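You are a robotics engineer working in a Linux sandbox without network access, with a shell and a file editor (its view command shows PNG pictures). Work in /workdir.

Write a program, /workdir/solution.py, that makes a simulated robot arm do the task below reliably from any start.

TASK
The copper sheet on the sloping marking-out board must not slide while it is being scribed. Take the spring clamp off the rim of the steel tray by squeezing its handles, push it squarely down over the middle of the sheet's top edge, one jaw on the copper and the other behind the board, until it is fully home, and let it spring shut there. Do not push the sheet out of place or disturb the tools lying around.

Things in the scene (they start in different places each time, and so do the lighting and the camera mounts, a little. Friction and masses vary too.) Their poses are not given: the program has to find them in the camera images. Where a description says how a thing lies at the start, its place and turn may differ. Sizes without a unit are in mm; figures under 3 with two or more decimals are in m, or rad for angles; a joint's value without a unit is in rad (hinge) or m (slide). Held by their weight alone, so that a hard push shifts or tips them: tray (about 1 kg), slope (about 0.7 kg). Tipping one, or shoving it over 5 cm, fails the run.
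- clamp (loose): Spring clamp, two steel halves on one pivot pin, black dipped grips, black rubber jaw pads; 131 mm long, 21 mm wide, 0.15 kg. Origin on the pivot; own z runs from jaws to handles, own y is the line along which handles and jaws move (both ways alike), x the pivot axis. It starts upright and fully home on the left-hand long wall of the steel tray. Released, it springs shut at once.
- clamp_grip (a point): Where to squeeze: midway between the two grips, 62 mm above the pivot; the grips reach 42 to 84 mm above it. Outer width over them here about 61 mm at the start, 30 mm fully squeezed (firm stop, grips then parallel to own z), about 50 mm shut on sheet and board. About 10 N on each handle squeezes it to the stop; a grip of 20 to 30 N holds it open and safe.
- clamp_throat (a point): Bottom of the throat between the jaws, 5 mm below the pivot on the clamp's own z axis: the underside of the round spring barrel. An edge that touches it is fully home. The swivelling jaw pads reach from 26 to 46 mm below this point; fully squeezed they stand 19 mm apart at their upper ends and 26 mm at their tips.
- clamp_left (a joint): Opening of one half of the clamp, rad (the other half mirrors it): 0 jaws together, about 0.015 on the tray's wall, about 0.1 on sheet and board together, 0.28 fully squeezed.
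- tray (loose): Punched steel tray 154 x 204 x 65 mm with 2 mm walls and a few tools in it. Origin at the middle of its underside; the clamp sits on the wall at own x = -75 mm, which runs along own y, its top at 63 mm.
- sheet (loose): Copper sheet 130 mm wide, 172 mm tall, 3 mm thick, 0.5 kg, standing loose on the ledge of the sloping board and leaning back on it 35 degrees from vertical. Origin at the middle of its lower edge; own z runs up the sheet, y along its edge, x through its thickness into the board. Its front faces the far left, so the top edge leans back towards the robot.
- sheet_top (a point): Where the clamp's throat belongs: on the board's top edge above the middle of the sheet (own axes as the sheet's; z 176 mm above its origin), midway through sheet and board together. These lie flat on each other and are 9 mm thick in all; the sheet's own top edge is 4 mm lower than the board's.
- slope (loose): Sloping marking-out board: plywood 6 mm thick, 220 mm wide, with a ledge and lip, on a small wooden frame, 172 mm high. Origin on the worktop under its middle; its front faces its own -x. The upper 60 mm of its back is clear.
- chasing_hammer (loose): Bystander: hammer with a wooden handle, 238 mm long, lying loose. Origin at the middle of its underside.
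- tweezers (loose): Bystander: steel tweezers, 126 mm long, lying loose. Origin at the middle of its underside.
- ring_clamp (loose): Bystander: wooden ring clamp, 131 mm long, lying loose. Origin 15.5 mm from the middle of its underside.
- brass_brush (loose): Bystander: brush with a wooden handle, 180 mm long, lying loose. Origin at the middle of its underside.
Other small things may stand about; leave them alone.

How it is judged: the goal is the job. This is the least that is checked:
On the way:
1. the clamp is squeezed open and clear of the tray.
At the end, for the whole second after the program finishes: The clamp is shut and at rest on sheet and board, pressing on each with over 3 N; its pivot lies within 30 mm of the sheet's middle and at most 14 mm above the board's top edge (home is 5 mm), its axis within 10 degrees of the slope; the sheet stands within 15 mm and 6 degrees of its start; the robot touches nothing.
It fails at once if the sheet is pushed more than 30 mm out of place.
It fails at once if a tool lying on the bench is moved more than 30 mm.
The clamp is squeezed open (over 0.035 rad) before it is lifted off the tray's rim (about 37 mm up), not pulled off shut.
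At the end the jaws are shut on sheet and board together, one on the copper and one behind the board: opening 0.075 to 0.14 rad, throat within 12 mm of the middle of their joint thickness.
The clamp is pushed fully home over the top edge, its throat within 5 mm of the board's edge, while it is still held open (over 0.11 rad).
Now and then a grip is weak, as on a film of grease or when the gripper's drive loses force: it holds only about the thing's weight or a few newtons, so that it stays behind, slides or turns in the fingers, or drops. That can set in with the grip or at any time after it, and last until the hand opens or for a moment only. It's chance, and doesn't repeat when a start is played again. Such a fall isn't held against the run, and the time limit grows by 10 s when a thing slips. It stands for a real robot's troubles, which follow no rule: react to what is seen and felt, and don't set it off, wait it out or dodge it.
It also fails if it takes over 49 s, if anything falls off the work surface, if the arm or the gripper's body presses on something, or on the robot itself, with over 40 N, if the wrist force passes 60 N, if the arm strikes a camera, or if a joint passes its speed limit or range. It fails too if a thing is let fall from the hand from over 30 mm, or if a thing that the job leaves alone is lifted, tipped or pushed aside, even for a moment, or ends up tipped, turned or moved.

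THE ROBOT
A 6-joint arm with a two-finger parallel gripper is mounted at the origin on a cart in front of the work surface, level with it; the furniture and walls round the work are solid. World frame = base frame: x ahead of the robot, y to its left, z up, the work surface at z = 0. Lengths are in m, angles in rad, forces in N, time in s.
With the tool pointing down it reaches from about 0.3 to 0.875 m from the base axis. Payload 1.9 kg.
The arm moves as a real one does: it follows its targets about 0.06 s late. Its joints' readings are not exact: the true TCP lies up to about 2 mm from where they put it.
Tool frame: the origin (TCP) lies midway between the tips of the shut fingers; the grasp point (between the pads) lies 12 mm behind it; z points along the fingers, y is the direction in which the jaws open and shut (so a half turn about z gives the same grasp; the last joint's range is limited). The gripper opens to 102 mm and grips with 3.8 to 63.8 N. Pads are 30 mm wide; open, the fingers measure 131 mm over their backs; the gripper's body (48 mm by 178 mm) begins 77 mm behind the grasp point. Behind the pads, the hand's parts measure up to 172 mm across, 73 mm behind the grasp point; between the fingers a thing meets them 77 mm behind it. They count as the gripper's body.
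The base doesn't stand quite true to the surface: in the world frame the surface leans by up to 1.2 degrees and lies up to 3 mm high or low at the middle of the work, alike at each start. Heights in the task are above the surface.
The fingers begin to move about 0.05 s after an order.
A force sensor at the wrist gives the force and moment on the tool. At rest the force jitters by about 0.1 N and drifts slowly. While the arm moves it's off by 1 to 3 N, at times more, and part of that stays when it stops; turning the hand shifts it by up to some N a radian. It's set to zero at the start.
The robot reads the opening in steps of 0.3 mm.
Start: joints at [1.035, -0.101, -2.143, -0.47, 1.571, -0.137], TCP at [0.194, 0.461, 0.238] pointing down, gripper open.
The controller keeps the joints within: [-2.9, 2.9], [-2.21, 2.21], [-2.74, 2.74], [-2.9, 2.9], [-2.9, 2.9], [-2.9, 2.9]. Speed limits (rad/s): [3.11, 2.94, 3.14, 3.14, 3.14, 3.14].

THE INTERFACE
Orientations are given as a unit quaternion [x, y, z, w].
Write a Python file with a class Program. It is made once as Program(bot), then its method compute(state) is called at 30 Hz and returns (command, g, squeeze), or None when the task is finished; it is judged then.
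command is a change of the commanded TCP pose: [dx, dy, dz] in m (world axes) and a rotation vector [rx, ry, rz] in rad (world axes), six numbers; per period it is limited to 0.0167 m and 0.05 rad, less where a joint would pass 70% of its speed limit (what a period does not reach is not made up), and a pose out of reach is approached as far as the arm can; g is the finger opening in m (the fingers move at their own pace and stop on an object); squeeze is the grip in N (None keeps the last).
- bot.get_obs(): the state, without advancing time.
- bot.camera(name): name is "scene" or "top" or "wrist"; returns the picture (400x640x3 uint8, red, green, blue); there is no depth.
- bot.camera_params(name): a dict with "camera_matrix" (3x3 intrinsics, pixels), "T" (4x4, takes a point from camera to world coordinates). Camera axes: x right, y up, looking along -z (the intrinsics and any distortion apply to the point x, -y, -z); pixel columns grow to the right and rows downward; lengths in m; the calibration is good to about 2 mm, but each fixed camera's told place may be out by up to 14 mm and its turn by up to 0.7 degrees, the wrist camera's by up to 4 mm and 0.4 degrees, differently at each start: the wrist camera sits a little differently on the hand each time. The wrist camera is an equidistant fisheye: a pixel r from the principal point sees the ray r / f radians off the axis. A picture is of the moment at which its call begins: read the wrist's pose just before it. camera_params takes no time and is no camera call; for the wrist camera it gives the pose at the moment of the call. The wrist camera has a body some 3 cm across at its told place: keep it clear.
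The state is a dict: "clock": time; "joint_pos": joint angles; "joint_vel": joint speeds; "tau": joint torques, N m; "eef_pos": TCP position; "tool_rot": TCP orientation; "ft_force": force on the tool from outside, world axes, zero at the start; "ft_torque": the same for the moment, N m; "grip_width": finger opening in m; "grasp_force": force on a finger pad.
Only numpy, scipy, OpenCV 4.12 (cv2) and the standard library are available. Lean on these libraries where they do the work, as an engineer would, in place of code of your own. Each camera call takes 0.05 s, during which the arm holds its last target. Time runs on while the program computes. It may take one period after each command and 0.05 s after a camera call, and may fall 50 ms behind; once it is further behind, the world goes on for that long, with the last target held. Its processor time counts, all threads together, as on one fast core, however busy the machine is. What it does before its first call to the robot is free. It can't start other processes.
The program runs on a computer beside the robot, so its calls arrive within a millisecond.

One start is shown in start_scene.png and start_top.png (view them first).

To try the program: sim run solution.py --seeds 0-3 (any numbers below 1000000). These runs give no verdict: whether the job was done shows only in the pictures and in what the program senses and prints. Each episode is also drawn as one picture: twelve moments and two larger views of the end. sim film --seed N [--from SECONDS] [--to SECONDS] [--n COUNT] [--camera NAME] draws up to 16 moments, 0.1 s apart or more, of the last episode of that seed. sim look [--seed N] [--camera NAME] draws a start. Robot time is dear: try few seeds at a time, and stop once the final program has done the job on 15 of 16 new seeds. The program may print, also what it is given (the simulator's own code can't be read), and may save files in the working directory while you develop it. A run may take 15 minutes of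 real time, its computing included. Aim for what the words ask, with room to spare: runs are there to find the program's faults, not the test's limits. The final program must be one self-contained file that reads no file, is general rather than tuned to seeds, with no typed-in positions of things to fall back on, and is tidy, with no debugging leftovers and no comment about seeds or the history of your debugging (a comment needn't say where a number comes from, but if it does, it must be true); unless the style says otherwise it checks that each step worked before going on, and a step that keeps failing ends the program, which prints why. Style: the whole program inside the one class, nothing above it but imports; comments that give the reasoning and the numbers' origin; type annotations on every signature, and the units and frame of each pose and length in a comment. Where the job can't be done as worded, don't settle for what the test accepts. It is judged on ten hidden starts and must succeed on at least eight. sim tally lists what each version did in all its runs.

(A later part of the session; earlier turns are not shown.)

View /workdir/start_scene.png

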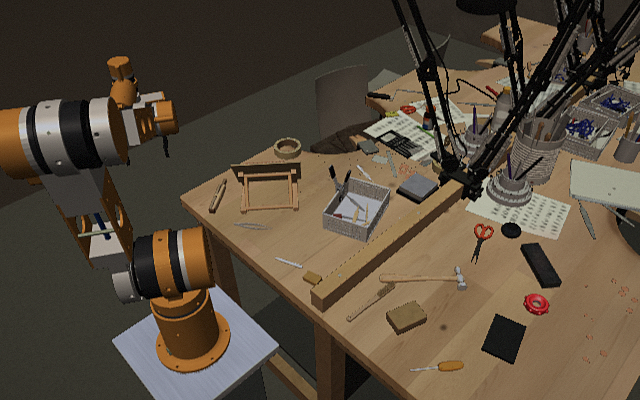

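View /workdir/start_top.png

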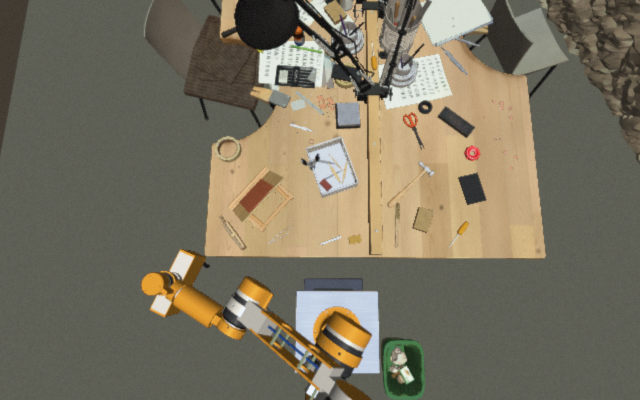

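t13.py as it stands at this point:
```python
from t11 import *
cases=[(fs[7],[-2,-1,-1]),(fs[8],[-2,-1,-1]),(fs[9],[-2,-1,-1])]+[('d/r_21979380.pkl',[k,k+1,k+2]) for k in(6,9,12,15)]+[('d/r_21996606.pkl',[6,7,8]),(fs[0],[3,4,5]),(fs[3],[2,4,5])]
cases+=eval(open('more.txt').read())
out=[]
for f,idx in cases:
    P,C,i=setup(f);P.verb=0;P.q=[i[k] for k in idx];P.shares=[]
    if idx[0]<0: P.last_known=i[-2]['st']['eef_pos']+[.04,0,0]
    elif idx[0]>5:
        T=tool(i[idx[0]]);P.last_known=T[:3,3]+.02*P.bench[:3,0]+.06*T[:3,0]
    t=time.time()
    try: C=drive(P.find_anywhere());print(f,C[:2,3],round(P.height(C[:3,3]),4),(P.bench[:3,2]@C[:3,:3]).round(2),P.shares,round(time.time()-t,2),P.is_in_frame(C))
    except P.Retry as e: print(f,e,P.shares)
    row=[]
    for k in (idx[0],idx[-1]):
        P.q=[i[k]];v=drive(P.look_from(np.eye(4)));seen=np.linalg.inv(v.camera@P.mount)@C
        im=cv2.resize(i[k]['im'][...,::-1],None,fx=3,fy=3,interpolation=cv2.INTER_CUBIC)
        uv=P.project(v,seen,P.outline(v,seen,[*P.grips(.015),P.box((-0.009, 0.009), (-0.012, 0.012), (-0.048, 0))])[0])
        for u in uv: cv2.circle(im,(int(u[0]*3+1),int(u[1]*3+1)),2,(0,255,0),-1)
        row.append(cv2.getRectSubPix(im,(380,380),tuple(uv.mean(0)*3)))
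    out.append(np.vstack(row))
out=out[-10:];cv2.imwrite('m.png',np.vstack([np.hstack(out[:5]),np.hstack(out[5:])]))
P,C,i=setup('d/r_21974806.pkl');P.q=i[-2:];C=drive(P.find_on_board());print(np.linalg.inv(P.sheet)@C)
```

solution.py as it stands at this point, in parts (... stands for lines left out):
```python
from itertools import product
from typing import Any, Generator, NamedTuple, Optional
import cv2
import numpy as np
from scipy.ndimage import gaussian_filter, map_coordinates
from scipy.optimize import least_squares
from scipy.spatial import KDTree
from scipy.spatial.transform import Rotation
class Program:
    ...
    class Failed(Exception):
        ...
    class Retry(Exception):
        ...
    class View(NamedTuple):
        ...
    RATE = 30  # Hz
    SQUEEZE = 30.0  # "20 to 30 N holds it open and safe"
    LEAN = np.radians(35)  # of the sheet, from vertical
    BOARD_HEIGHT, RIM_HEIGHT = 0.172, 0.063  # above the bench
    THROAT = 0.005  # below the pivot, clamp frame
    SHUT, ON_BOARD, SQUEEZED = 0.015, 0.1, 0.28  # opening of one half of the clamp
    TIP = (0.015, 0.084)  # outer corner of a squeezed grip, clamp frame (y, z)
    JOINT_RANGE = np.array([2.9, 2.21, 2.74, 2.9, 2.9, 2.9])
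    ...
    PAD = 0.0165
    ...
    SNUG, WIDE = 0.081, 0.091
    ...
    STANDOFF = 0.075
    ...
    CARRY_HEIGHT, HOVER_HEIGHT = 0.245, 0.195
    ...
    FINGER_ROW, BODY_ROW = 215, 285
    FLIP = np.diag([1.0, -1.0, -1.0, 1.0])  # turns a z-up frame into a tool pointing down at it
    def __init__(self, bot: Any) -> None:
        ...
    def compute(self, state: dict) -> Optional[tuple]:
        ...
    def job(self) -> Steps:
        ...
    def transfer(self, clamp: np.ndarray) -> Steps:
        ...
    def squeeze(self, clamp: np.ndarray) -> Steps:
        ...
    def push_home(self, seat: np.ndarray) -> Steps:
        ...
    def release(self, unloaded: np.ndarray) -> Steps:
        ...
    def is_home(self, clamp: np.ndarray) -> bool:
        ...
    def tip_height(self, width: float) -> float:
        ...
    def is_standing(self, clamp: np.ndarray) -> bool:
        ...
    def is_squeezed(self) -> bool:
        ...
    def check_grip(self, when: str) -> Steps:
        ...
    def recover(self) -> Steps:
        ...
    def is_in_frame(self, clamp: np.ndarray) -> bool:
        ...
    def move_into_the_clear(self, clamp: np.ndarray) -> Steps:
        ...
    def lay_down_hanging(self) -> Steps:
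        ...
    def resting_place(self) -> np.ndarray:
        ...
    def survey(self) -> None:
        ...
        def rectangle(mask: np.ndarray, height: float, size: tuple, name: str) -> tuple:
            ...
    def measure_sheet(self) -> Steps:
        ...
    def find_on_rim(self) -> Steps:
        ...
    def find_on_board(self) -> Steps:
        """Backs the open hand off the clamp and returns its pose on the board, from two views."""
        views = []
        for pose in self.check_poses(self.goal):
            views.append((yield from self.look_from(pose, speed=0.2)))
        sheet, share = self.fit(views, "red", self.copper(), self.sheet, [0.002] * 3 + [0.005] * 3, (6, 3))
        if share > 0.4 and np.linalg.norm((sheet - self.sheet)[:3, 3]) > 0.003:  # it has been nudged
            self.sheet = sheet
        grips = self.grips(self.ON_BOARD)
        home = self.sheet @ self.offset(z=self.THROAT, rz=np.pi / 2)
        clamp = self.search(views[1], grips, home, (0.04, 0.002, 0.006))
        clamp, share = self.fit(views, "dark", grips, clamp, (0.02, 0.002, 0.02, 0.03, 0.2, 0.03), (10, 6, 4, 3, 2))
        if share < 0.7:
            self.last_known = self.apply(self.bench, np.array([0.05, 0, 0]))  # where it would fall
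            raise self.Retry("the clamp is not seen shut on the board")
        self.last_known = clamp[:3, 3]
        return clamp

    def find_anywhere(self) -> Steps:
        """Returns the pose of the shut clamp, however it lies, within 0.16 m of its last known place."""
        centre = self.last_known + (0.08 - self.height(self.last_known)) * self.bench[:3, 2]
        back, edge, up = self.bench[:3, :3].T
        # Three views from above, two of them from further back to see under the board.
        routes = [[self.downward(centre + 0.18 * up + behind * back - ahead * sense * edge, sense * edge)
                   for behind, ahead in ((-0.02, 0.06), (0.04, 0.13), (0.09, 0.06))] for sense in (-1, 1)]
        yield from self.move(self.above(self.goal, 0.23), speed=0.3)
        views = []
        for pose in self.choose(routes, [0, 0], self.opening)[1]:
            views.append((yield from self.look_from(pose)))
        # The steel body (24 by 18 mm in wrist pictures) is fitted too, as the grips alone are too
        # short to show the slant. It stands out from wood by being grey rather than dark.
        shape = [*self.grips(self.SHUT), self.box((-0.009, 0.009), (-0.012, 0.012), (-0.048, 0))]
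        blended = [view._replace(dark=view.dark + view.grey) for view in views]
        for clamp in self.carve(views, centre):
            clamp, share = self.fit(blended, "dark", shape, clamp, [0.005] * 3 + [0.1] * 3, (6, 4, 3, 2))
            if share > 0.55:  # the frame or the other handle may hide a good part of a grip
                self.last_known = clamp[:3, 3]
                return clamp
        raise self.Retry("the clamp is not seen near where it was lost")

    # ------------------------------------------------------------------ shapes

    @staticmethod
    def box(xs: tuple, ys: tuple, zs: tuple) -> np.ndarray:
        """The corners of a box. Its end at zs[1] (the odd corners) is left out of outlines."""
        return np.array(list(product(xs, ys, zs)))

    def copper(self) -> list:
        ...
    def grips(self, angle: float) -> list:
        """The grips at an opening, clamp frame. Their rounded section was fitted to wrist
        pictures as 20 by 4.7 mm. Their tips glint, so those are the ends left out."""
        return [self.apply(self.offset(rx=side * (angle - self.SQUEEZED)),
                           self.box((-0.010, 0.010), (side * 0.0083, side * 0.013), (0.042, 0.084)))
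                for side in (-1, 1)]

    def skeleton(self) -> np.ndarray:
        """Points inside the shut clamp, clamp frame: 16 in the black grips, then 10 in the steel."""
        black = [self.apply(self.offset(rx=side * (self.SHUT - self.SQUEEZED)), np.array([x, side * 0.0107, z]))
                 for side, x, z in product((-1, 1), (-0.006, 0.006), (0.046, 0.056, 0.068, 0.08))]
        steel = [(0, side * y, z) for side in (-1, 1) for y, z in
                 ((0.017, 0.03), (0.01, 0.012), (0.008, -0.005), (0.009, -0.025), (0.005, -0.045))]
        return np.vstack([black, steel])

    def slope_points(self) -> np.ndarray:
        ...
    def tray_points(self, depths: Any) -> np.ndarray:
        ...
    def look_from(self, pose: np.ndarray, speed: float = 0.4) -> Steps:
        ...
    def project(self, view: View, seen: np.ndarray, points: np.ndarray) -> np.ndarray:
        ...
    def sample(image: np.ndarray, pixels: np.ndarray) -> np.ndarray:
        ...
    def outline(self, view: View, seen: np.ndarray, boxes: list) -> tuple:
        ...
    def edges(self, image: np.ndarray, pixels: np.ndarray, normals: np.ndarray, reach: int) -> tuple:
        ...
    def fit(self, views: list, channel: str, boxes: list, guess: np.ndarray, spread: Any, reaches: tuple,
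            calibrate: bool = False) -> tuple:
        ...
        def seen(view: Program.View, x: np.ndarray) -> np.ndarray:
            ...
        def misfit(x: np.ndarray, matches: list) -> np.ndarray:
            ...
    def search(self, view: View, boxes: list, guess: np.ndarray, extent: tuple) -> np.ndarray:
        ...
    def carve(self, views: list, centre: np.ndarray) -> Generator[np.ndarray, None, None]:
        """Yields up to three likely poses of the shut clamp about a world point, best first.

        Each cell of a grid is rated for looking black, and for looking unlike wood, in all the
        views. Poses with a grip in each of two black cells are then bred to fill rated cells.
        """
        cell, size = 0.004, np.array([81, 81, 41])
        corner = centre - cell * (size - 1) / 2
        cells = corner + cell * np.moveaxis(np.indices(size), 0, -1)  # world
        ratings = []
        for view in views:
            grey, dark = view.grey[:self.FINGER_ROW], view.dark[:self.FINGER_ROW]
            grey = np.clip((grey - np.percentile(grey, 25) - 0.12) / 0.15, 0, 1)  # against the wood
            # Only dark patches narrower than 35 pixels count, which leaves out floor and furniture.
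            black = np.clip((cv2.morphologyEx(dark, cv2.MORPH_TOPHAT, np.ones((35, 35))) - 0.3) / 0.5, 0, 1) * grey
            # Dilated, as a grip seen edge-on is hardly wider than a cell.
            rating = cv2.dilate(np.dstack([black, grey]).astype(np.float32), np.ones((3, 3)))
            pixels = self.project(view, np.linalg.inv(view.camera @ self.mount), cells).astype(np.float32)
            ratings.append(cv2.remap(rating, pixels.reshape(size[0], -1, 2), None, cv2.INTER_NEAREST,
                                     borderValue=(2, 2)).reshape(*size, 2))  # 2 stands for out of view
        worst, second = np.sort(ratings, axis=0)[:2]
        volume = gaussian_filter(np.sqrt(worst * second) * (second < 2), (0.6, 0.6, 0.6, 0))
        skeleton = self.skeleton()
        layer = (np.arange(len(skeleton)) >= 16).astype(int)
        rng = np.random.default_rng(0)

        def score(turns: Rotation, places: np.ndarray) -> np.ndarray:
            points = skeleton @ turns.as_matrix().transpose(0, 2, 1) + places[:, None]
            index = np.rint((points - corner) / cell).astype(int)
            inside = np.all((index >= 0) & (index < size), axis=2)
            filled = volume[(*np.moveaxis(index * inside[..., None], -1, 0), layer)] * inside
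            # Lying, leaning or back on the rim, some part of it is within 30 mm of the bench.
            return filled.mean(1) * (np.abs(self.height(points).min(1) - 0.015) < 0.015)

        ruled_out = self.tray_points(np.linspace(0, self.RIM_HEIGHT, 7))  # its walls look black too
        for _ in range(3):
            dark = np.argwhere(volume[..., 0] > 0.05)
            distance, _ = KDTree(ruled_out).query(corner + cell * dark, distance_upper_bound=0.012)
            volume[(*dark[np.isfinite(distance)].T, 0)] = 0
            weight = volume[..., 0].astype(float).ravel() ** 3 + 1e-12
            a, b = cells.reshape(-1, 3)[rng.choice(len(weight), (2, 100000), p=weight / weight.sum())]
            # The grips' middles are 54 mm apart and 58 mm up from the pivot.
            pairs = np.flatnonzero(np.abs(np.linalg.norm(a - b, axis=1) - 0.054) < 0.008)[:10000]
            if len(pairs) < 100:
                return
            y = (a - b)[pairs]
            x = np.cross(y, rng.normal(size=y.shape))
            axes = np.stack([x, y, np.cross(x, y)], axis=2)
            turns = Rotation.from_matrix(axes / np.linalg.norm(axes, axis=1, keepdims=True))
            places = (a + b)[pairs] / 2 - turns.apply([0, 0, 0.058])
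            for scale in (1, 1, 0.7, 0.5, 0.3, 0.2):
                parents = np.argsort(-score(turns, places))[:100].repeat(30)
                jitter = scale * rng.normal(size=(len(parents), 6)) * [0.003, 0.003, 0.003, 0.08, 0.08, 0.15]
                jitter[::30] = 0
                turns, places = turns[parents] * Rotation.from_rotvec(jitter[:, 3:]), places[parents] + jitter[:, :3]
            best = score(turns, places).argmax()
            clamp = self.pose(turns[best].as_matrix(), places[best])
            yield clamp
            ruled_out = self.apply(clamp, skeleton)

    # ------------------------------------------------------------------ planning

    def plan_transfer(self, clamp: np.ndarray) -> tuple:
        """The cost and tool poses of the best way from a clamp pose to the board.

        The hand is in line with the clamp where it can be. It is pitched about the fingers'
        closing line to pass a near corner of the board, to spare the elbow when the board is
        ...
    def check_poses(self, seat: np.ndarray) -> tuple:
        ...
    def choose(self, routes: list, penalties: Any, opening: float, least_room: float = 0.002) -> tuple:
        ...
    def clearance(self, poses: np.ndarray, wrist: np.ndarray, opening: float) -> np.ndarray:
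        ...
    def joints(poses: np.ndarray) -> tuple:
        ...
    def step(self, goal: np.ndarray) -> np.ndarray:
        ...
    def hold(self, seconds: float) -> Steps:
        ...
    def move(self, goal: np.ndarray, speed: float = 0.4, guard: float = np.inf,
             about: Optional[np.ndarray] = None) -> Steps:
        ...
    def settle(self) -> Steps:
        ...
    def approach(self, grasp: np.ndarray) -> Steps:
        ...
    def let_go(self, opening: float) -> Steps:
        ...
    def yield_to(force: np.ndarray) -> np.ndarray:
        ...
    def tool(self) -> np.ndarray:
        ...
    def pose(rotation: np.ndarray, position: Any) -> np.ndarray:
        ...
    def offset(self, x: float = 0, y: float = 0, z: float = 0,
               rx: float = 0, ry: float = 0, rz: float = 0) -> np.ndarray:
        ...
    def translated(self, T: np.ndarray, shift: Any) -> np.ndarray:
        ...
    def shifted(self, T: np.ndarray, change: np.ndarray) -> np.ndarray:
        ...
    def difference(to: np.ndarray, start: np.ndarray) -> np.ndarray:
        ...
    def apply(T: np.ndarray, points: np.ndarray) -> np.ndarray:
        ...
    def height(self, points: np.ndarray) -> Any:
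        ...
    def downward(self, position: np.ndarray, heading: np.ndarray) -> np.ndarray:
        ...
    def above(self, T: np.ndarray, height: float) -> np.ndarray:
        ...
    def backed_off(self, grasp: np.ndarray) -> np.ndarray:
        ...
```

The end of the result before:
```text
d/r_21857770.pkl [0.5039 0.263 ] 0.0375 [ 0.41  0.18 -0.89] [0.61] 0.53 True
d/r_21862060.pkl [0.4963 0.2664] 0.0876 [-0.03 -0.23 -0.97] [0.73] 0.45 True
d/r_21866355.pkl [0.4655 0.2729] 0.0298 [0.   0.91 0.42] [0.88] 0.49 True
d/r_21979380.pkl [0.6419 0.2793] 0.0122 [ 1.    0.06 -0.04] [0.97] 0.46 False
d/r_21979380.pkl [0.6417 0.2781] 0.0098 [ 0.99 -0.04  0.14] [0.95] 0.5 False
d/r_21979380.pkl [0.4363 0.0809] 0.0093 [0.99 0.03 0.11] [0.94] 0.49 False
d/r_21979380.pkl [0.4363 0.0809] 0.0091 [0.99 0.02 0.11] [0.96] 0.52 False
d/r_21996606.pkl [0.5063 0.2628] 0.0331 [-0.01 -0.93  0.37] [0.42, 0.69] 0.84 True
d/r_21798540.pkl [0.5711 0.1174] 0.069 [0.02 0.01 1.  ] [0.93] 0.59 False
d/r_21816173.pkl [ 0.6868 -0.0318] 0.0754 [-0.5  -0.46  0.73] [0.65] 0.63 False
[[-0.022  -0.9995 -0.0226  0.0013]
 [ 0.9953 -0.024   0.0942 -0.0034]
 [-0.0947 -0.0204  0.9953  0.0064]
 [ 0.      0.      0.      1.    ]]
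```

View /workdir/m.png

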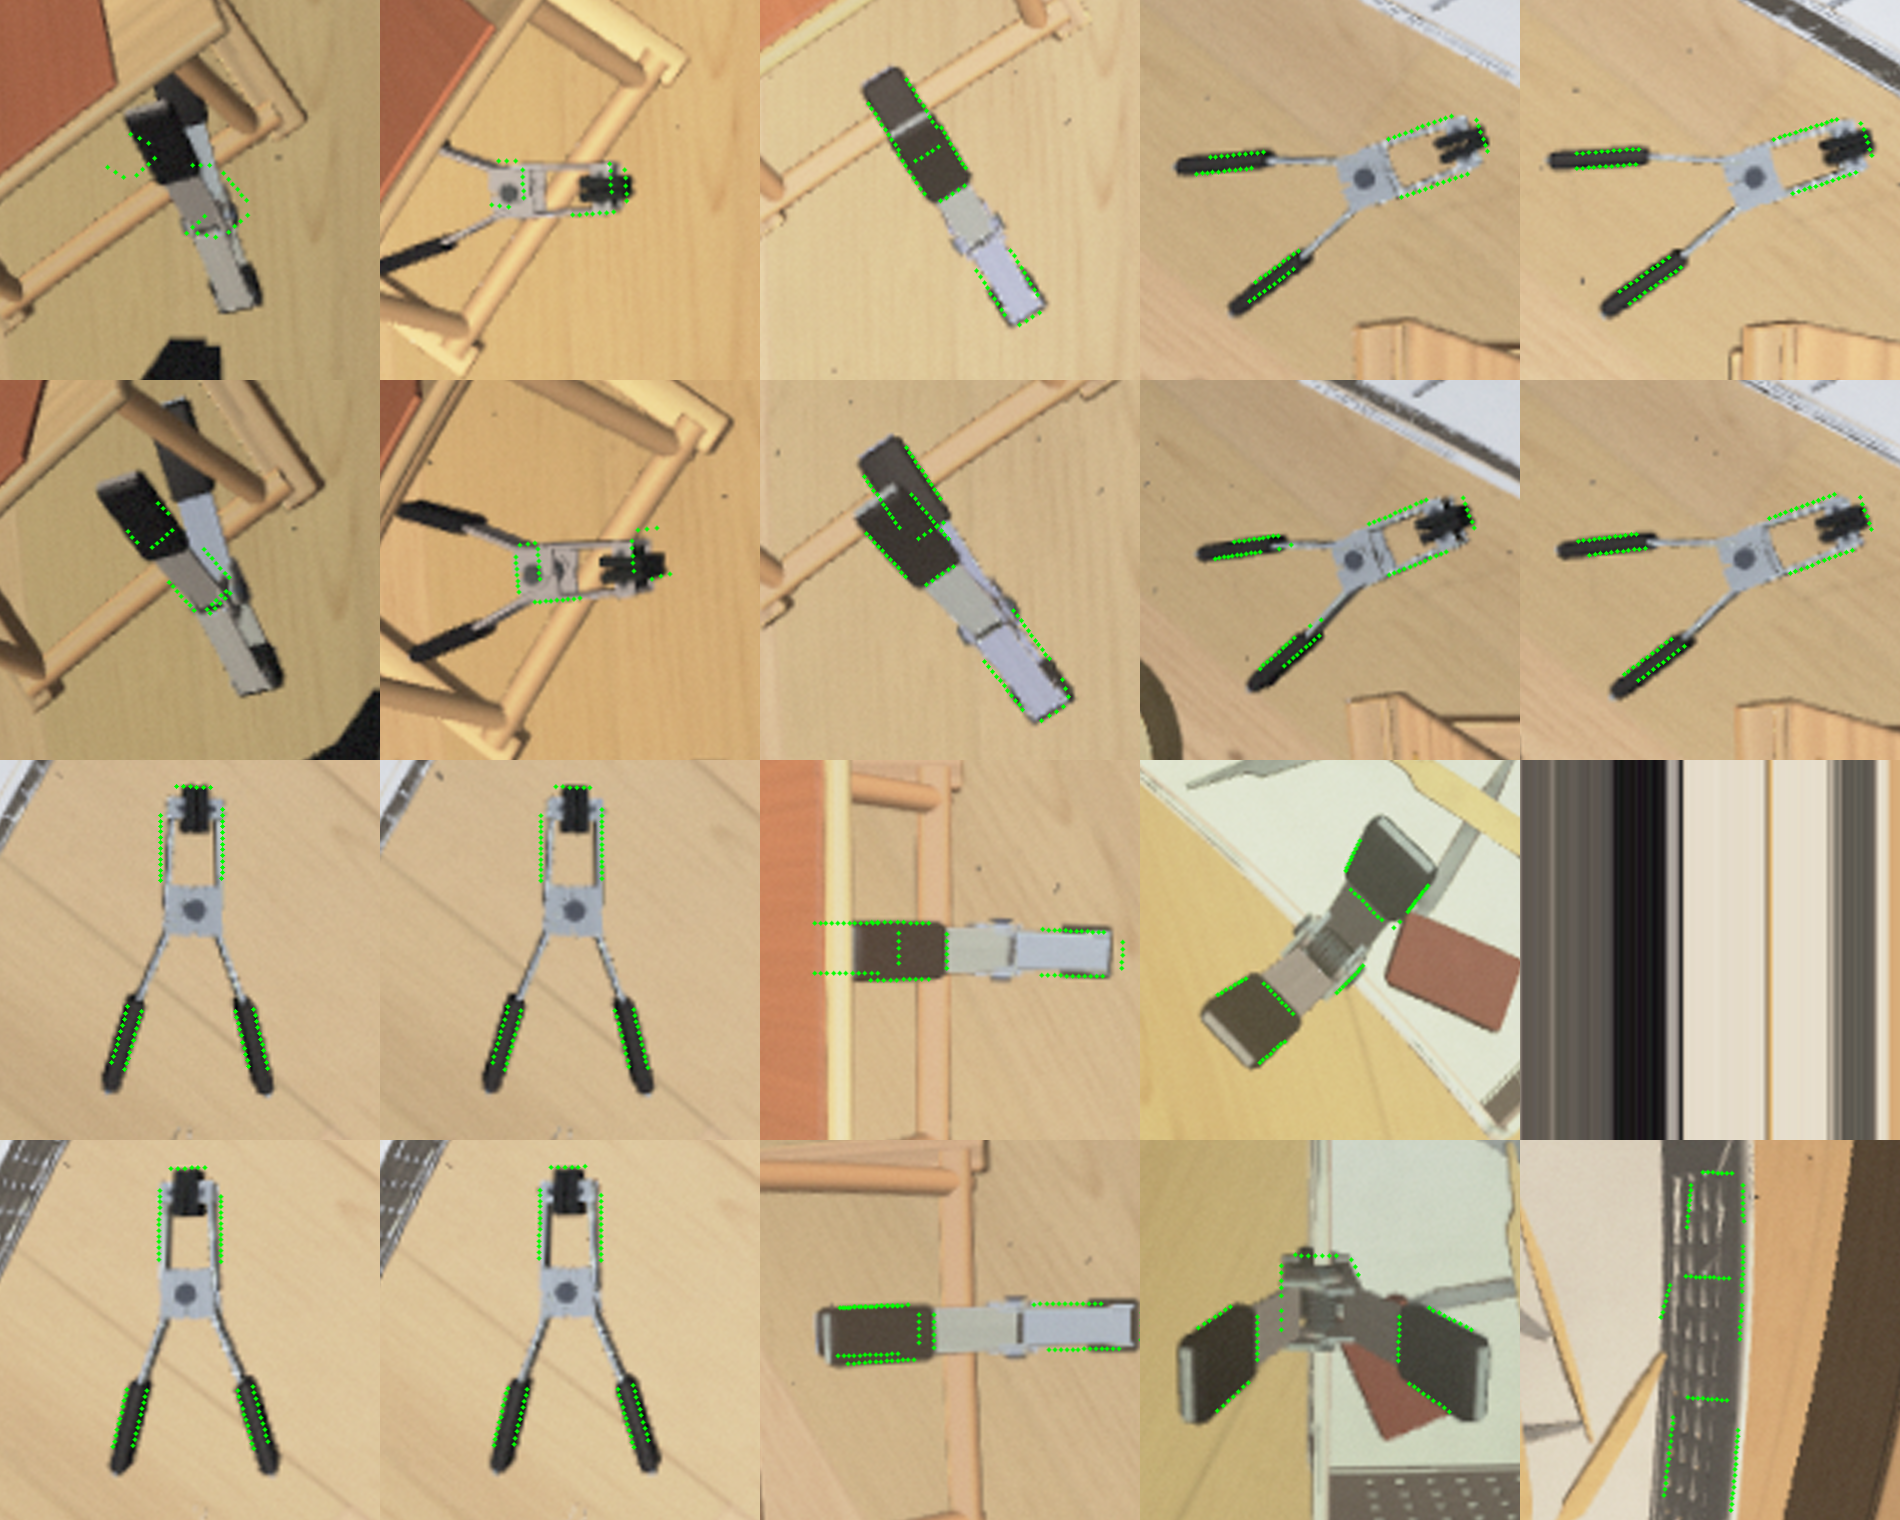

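```bash
cd /workdir; python3 - <<'E'
s=open('solution.py').read()
def rep(a,b,n=1):
    global s
    assert s.count(a)==n,(a,s.count(a))
    s=s.replace(a,b)
a=s.index("        # The steel body (24 by 18");b=s.index("    # ------------------------------------------------------------------ shapes")
s=s[:a]+'''        fits = [self.fit_whole(views, self.SHUT, guess, [0.005] * 3 + [0.1] * 3) for guess in self.carve(views, centre)]
        shares = [share for _, share in fits]
        if max(shares, default=0) < 0.6:  # the frame or the other handle may hide a good part of it
            raise self.Retry("the clamp is not seen near where it was lost")
        clamp = fits[np.argmax(shares)][0]
        self.last_known = clamp[:3, 3]
        return clamp

    def fit_whole(self, views: list, angle: float, guess: np.ndarray, spread: Any) -> tuple:
        """Like fit, for grips and jaws together: the grips alone are too short to show a slant.

        The jaws' steel stands out from wood and copper by being grey rather than dark.
        """
        blended = [view._replace(dark=view.dark + view.grey) for view in views]
        return self.fit(blended, "dark", self.grips(angle) + self.jaws(angle), guess, spread, (8, 5, 3, 2))

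'''+s[b:]
rep('''    def skeleton(self)''','''    def jaws(self, angle: float) -> list:
        """The jaws' steel arms at an opening, clamp frame, as measured in wrist pictures."""
        return [self.apply(self.offset(rx=side * angle),
                           self.box((-0.0085, 0.0085), (side * 0.009, side * 0.0115), (-0.045, -0.008)))
                for side in (-1, 1)]

    def skeleton(self)''')
rep('''        grips = self.grips(self.ON_BOARD)
''','')
rep('self.search(views[1], grips, home,','self.search(views[1], self.grips(self.ON_BOARD), home,')
rep('''self.fit(views, "dark", grips, clamp, (0.02, 0.002, 0.02, 0.03, 0.2, 0.03), (10, 6, 4, 3, 2))
        if share < 0.7:''','''self.fit_whole(views, self.ON_BOARD, clamp, (0.02, 0.002, 0.02, 0.03, 0.2, 0.03))
        if share < 0.6:''')
a=s.index("        ruled_out = self.tray_points(np.lin");b=s.index("    # ------------------------------------------------------------------ planning")
s=s[:a]+'''        # The tray's walls look black too.
        dark = np.argwhere(volume[..., 0] > 0.05)
        walls = KDTree(self.tray_points(np.linspace(0, self.RIM_HEIGHT, 7)))
        volume[(*dark[walls.query(corner + cell * dark, distance_upper_bound=0.02)[0] < 0.012].T, 0)] = 0
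        weight = volume[..., 0].astype(float).ravel() ** 3 + 1e-12
        a, b = cells.reshape(-1, 3)[rng.choice(len(weight), (2, 300000), p=weight / weight.sum())]
        # The grips' middles are 54 mm apart and 58 mm up from the pivot.
        pairs = np.flatnonzero(np.abs(np.linalg.norm(a - b, axis=1) - 0.054) < 0.008)[:30000]
        y = (a - b)[pairs]
        x = np.cross(y, rng.normal(size=y.shape))
        axes = np.stack([x, y, np.cross(x, y)], axis=2)
        axes /= np.linalg.norm(axes, axis=1, keepdims=True)
        uppermost = np.abs(axes[:, 2]).argmax(1)
        for axis in range(3):
            chosen = (uppermost == axis) & (axes[:, 2, 2] > -0.6)  # it does not stand on its handles
            if not chosen.any():
                continue
            turns = Rotation.from_matrix(axes[chosen])
            places = (a + b)[pairs[chosen]] / 2 - turns.apply([0, 0, 0.058])
            for scale in (1, 1, 0.7, 0.5, 0.3, 0.2):
                parents = np.argsort(-score(turns, places))[:100].repeat(30)
                jitter = scale * rng.normal(size=(len(parents), 6)) * [0.003, 0.003, 0.003, 0.08, 0.08, 0.15]
                jitter[::30] = 0
                turns, places = turns[parents] * Rotation.from_rotvec(jitter[:, 3:]), places[parents] + jitter[:, :3]
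            best = score(turns, places).argmax()
            yield self.pose(turns[best].as_matrix(), places[best])

'''+s[b:]
rep('Yields up to three likely poses of the shut clamp about a world point, best first.','Yields the likeliest flat, on-edge and standing poses of the shut clamp about a world point.')
open('solution.py','w').write(s)
E
sed -i 's/P.box((-0.009, 0.009), (-0.012, 0.012), (-0.048, 0))/*P.jaws(.015)/' t13.py; cat >> t13.py <<'E'
for f in fs[:7]+['d/r_21967145.pkl','d/r_21974806.pkl']:
    P,C,i=setup(f);P.q=i[-2:];C=drive(P.find_on_board());P.is_home(C);print(P.shares[-1],(np.linalg.inv(P.sheet)@C)[:2,2])
E
python3 t13.py
```

View /workdir/m.png

```text
d/r_21857770.pkl [0.4915 0.2566] 0.031 [-0.19 -0.9   0.39] [0.61, 0.66, 0.63] 1.18 True
d/r_21862060.pkl [0.4884 0.3016] 0.0244 [-0.94  0.06 -0.34] [0.87, 0.86, 0.18] 1.07 True
d/r_21866355.pkl [0.4647 0.2722] 0.0332 [0.01 0.92 0.39] [0.28, 0.75, 0.75] 1.22 True
d/r_21979380.pkl [0.6405 0.2771] 0.0134 [-1.   -0.06  0.02] [0.9, 0.66, 0.62] 1.05 False
d/r_21979380.pkl [0.6408 0.2765] 0.0134 [-1.   -0.04 -0.  ] [0.92, 0.9, 0.12] 1.08 False
d/r_21979380.pkl [0.4369 0.0801] 0.0107 [1.   0.02 0.07] [0.93, 0.47, 0.57] 1.07 False
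d/r_21979380.pkl [0.4369 0.08  ] 0.011 [-1.   -0.02  0.06] [0.93, 0.48, 0.06] 1.1 False
d/r_21996606.pkl the clamp is not seen near where it was lost [0.15, 0.45, 0.18]
d/r_21798540.pkl [0.5719 0.1175] 0.0691 [-0.01 -0.02  1.  ] [0.27, 0.43, 0.85] 1.1 False
d/r_21816173.pkl [ 0.6855 -0.0309] 0.0644 [-0.4  -0.63  0.67] [0.61, 0.63, 0.59] 1.16 False
[[-0.033  -0.9994 -0.0058  0.0003]
 [ 0.9977 -0.0333  0.0597 -0.0014]
 [-0.0599 -0.0038  0.9982  0.0061]
 [ 0.      0.      0.      1.    ]]
At 19.0 s the clamp is -3.7 mm off the edge, -0.4 mm from the middle, 0.8 mm across and 1.2 degrees askew
0.86 [-0.0108  0.0175]
At 20.5 s the clamp is -0.9 mm off the edge, -3.1 mm from the middle, -0.1 mm across and 2.3 degrees askew
0.86 [-0.0346  0.0186]
At 19.7 s the clamp is -1.7 mm off the edge, -2.2 mm from the middle, 0.5 mm across and 1.4 degrees askew
0.85 [-0.0232  0.0088]
At 18.8 s the clamp is -4.3 mm off the edge, -1.0 mm from the middle, 0.1 mm across and 0.8 degrees askew
0.83 [0.0008 0.0143]
At 19.5 s the clamp is -1.3 mm off the edge, -2.4 mm from the middle, -0.4 mm across and 1.7 degrees askew
0.88 [-0.0248  0.0174]
At 19.3 s the clamp is -3.4 mm off the edge, -1.0 mm from the middle, -0.2 mm across and 0.9 degrees askew
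0.83 [-0.001  0.015]
At 19.2 s the clamp is -4.2 mm off the edge, -1.9 mm from the middle, 0.9 mm across and 1.3 degrees askew
0.87 [-0.0156  0.0176]
At 18.0 s the clamp is -3.2 mm off the edge, -1.3 mm from the middle, 0.1 mm across and 1.3 degrees askew
0.88 [-0.0068  0.0215]
At 17.9 s the clamp is 1.1 mm off the edge, -1.4 mm from the middle, 0.3 mm across and 3.4 degrees askew
0.83 [-0.0058  0.0597]
```

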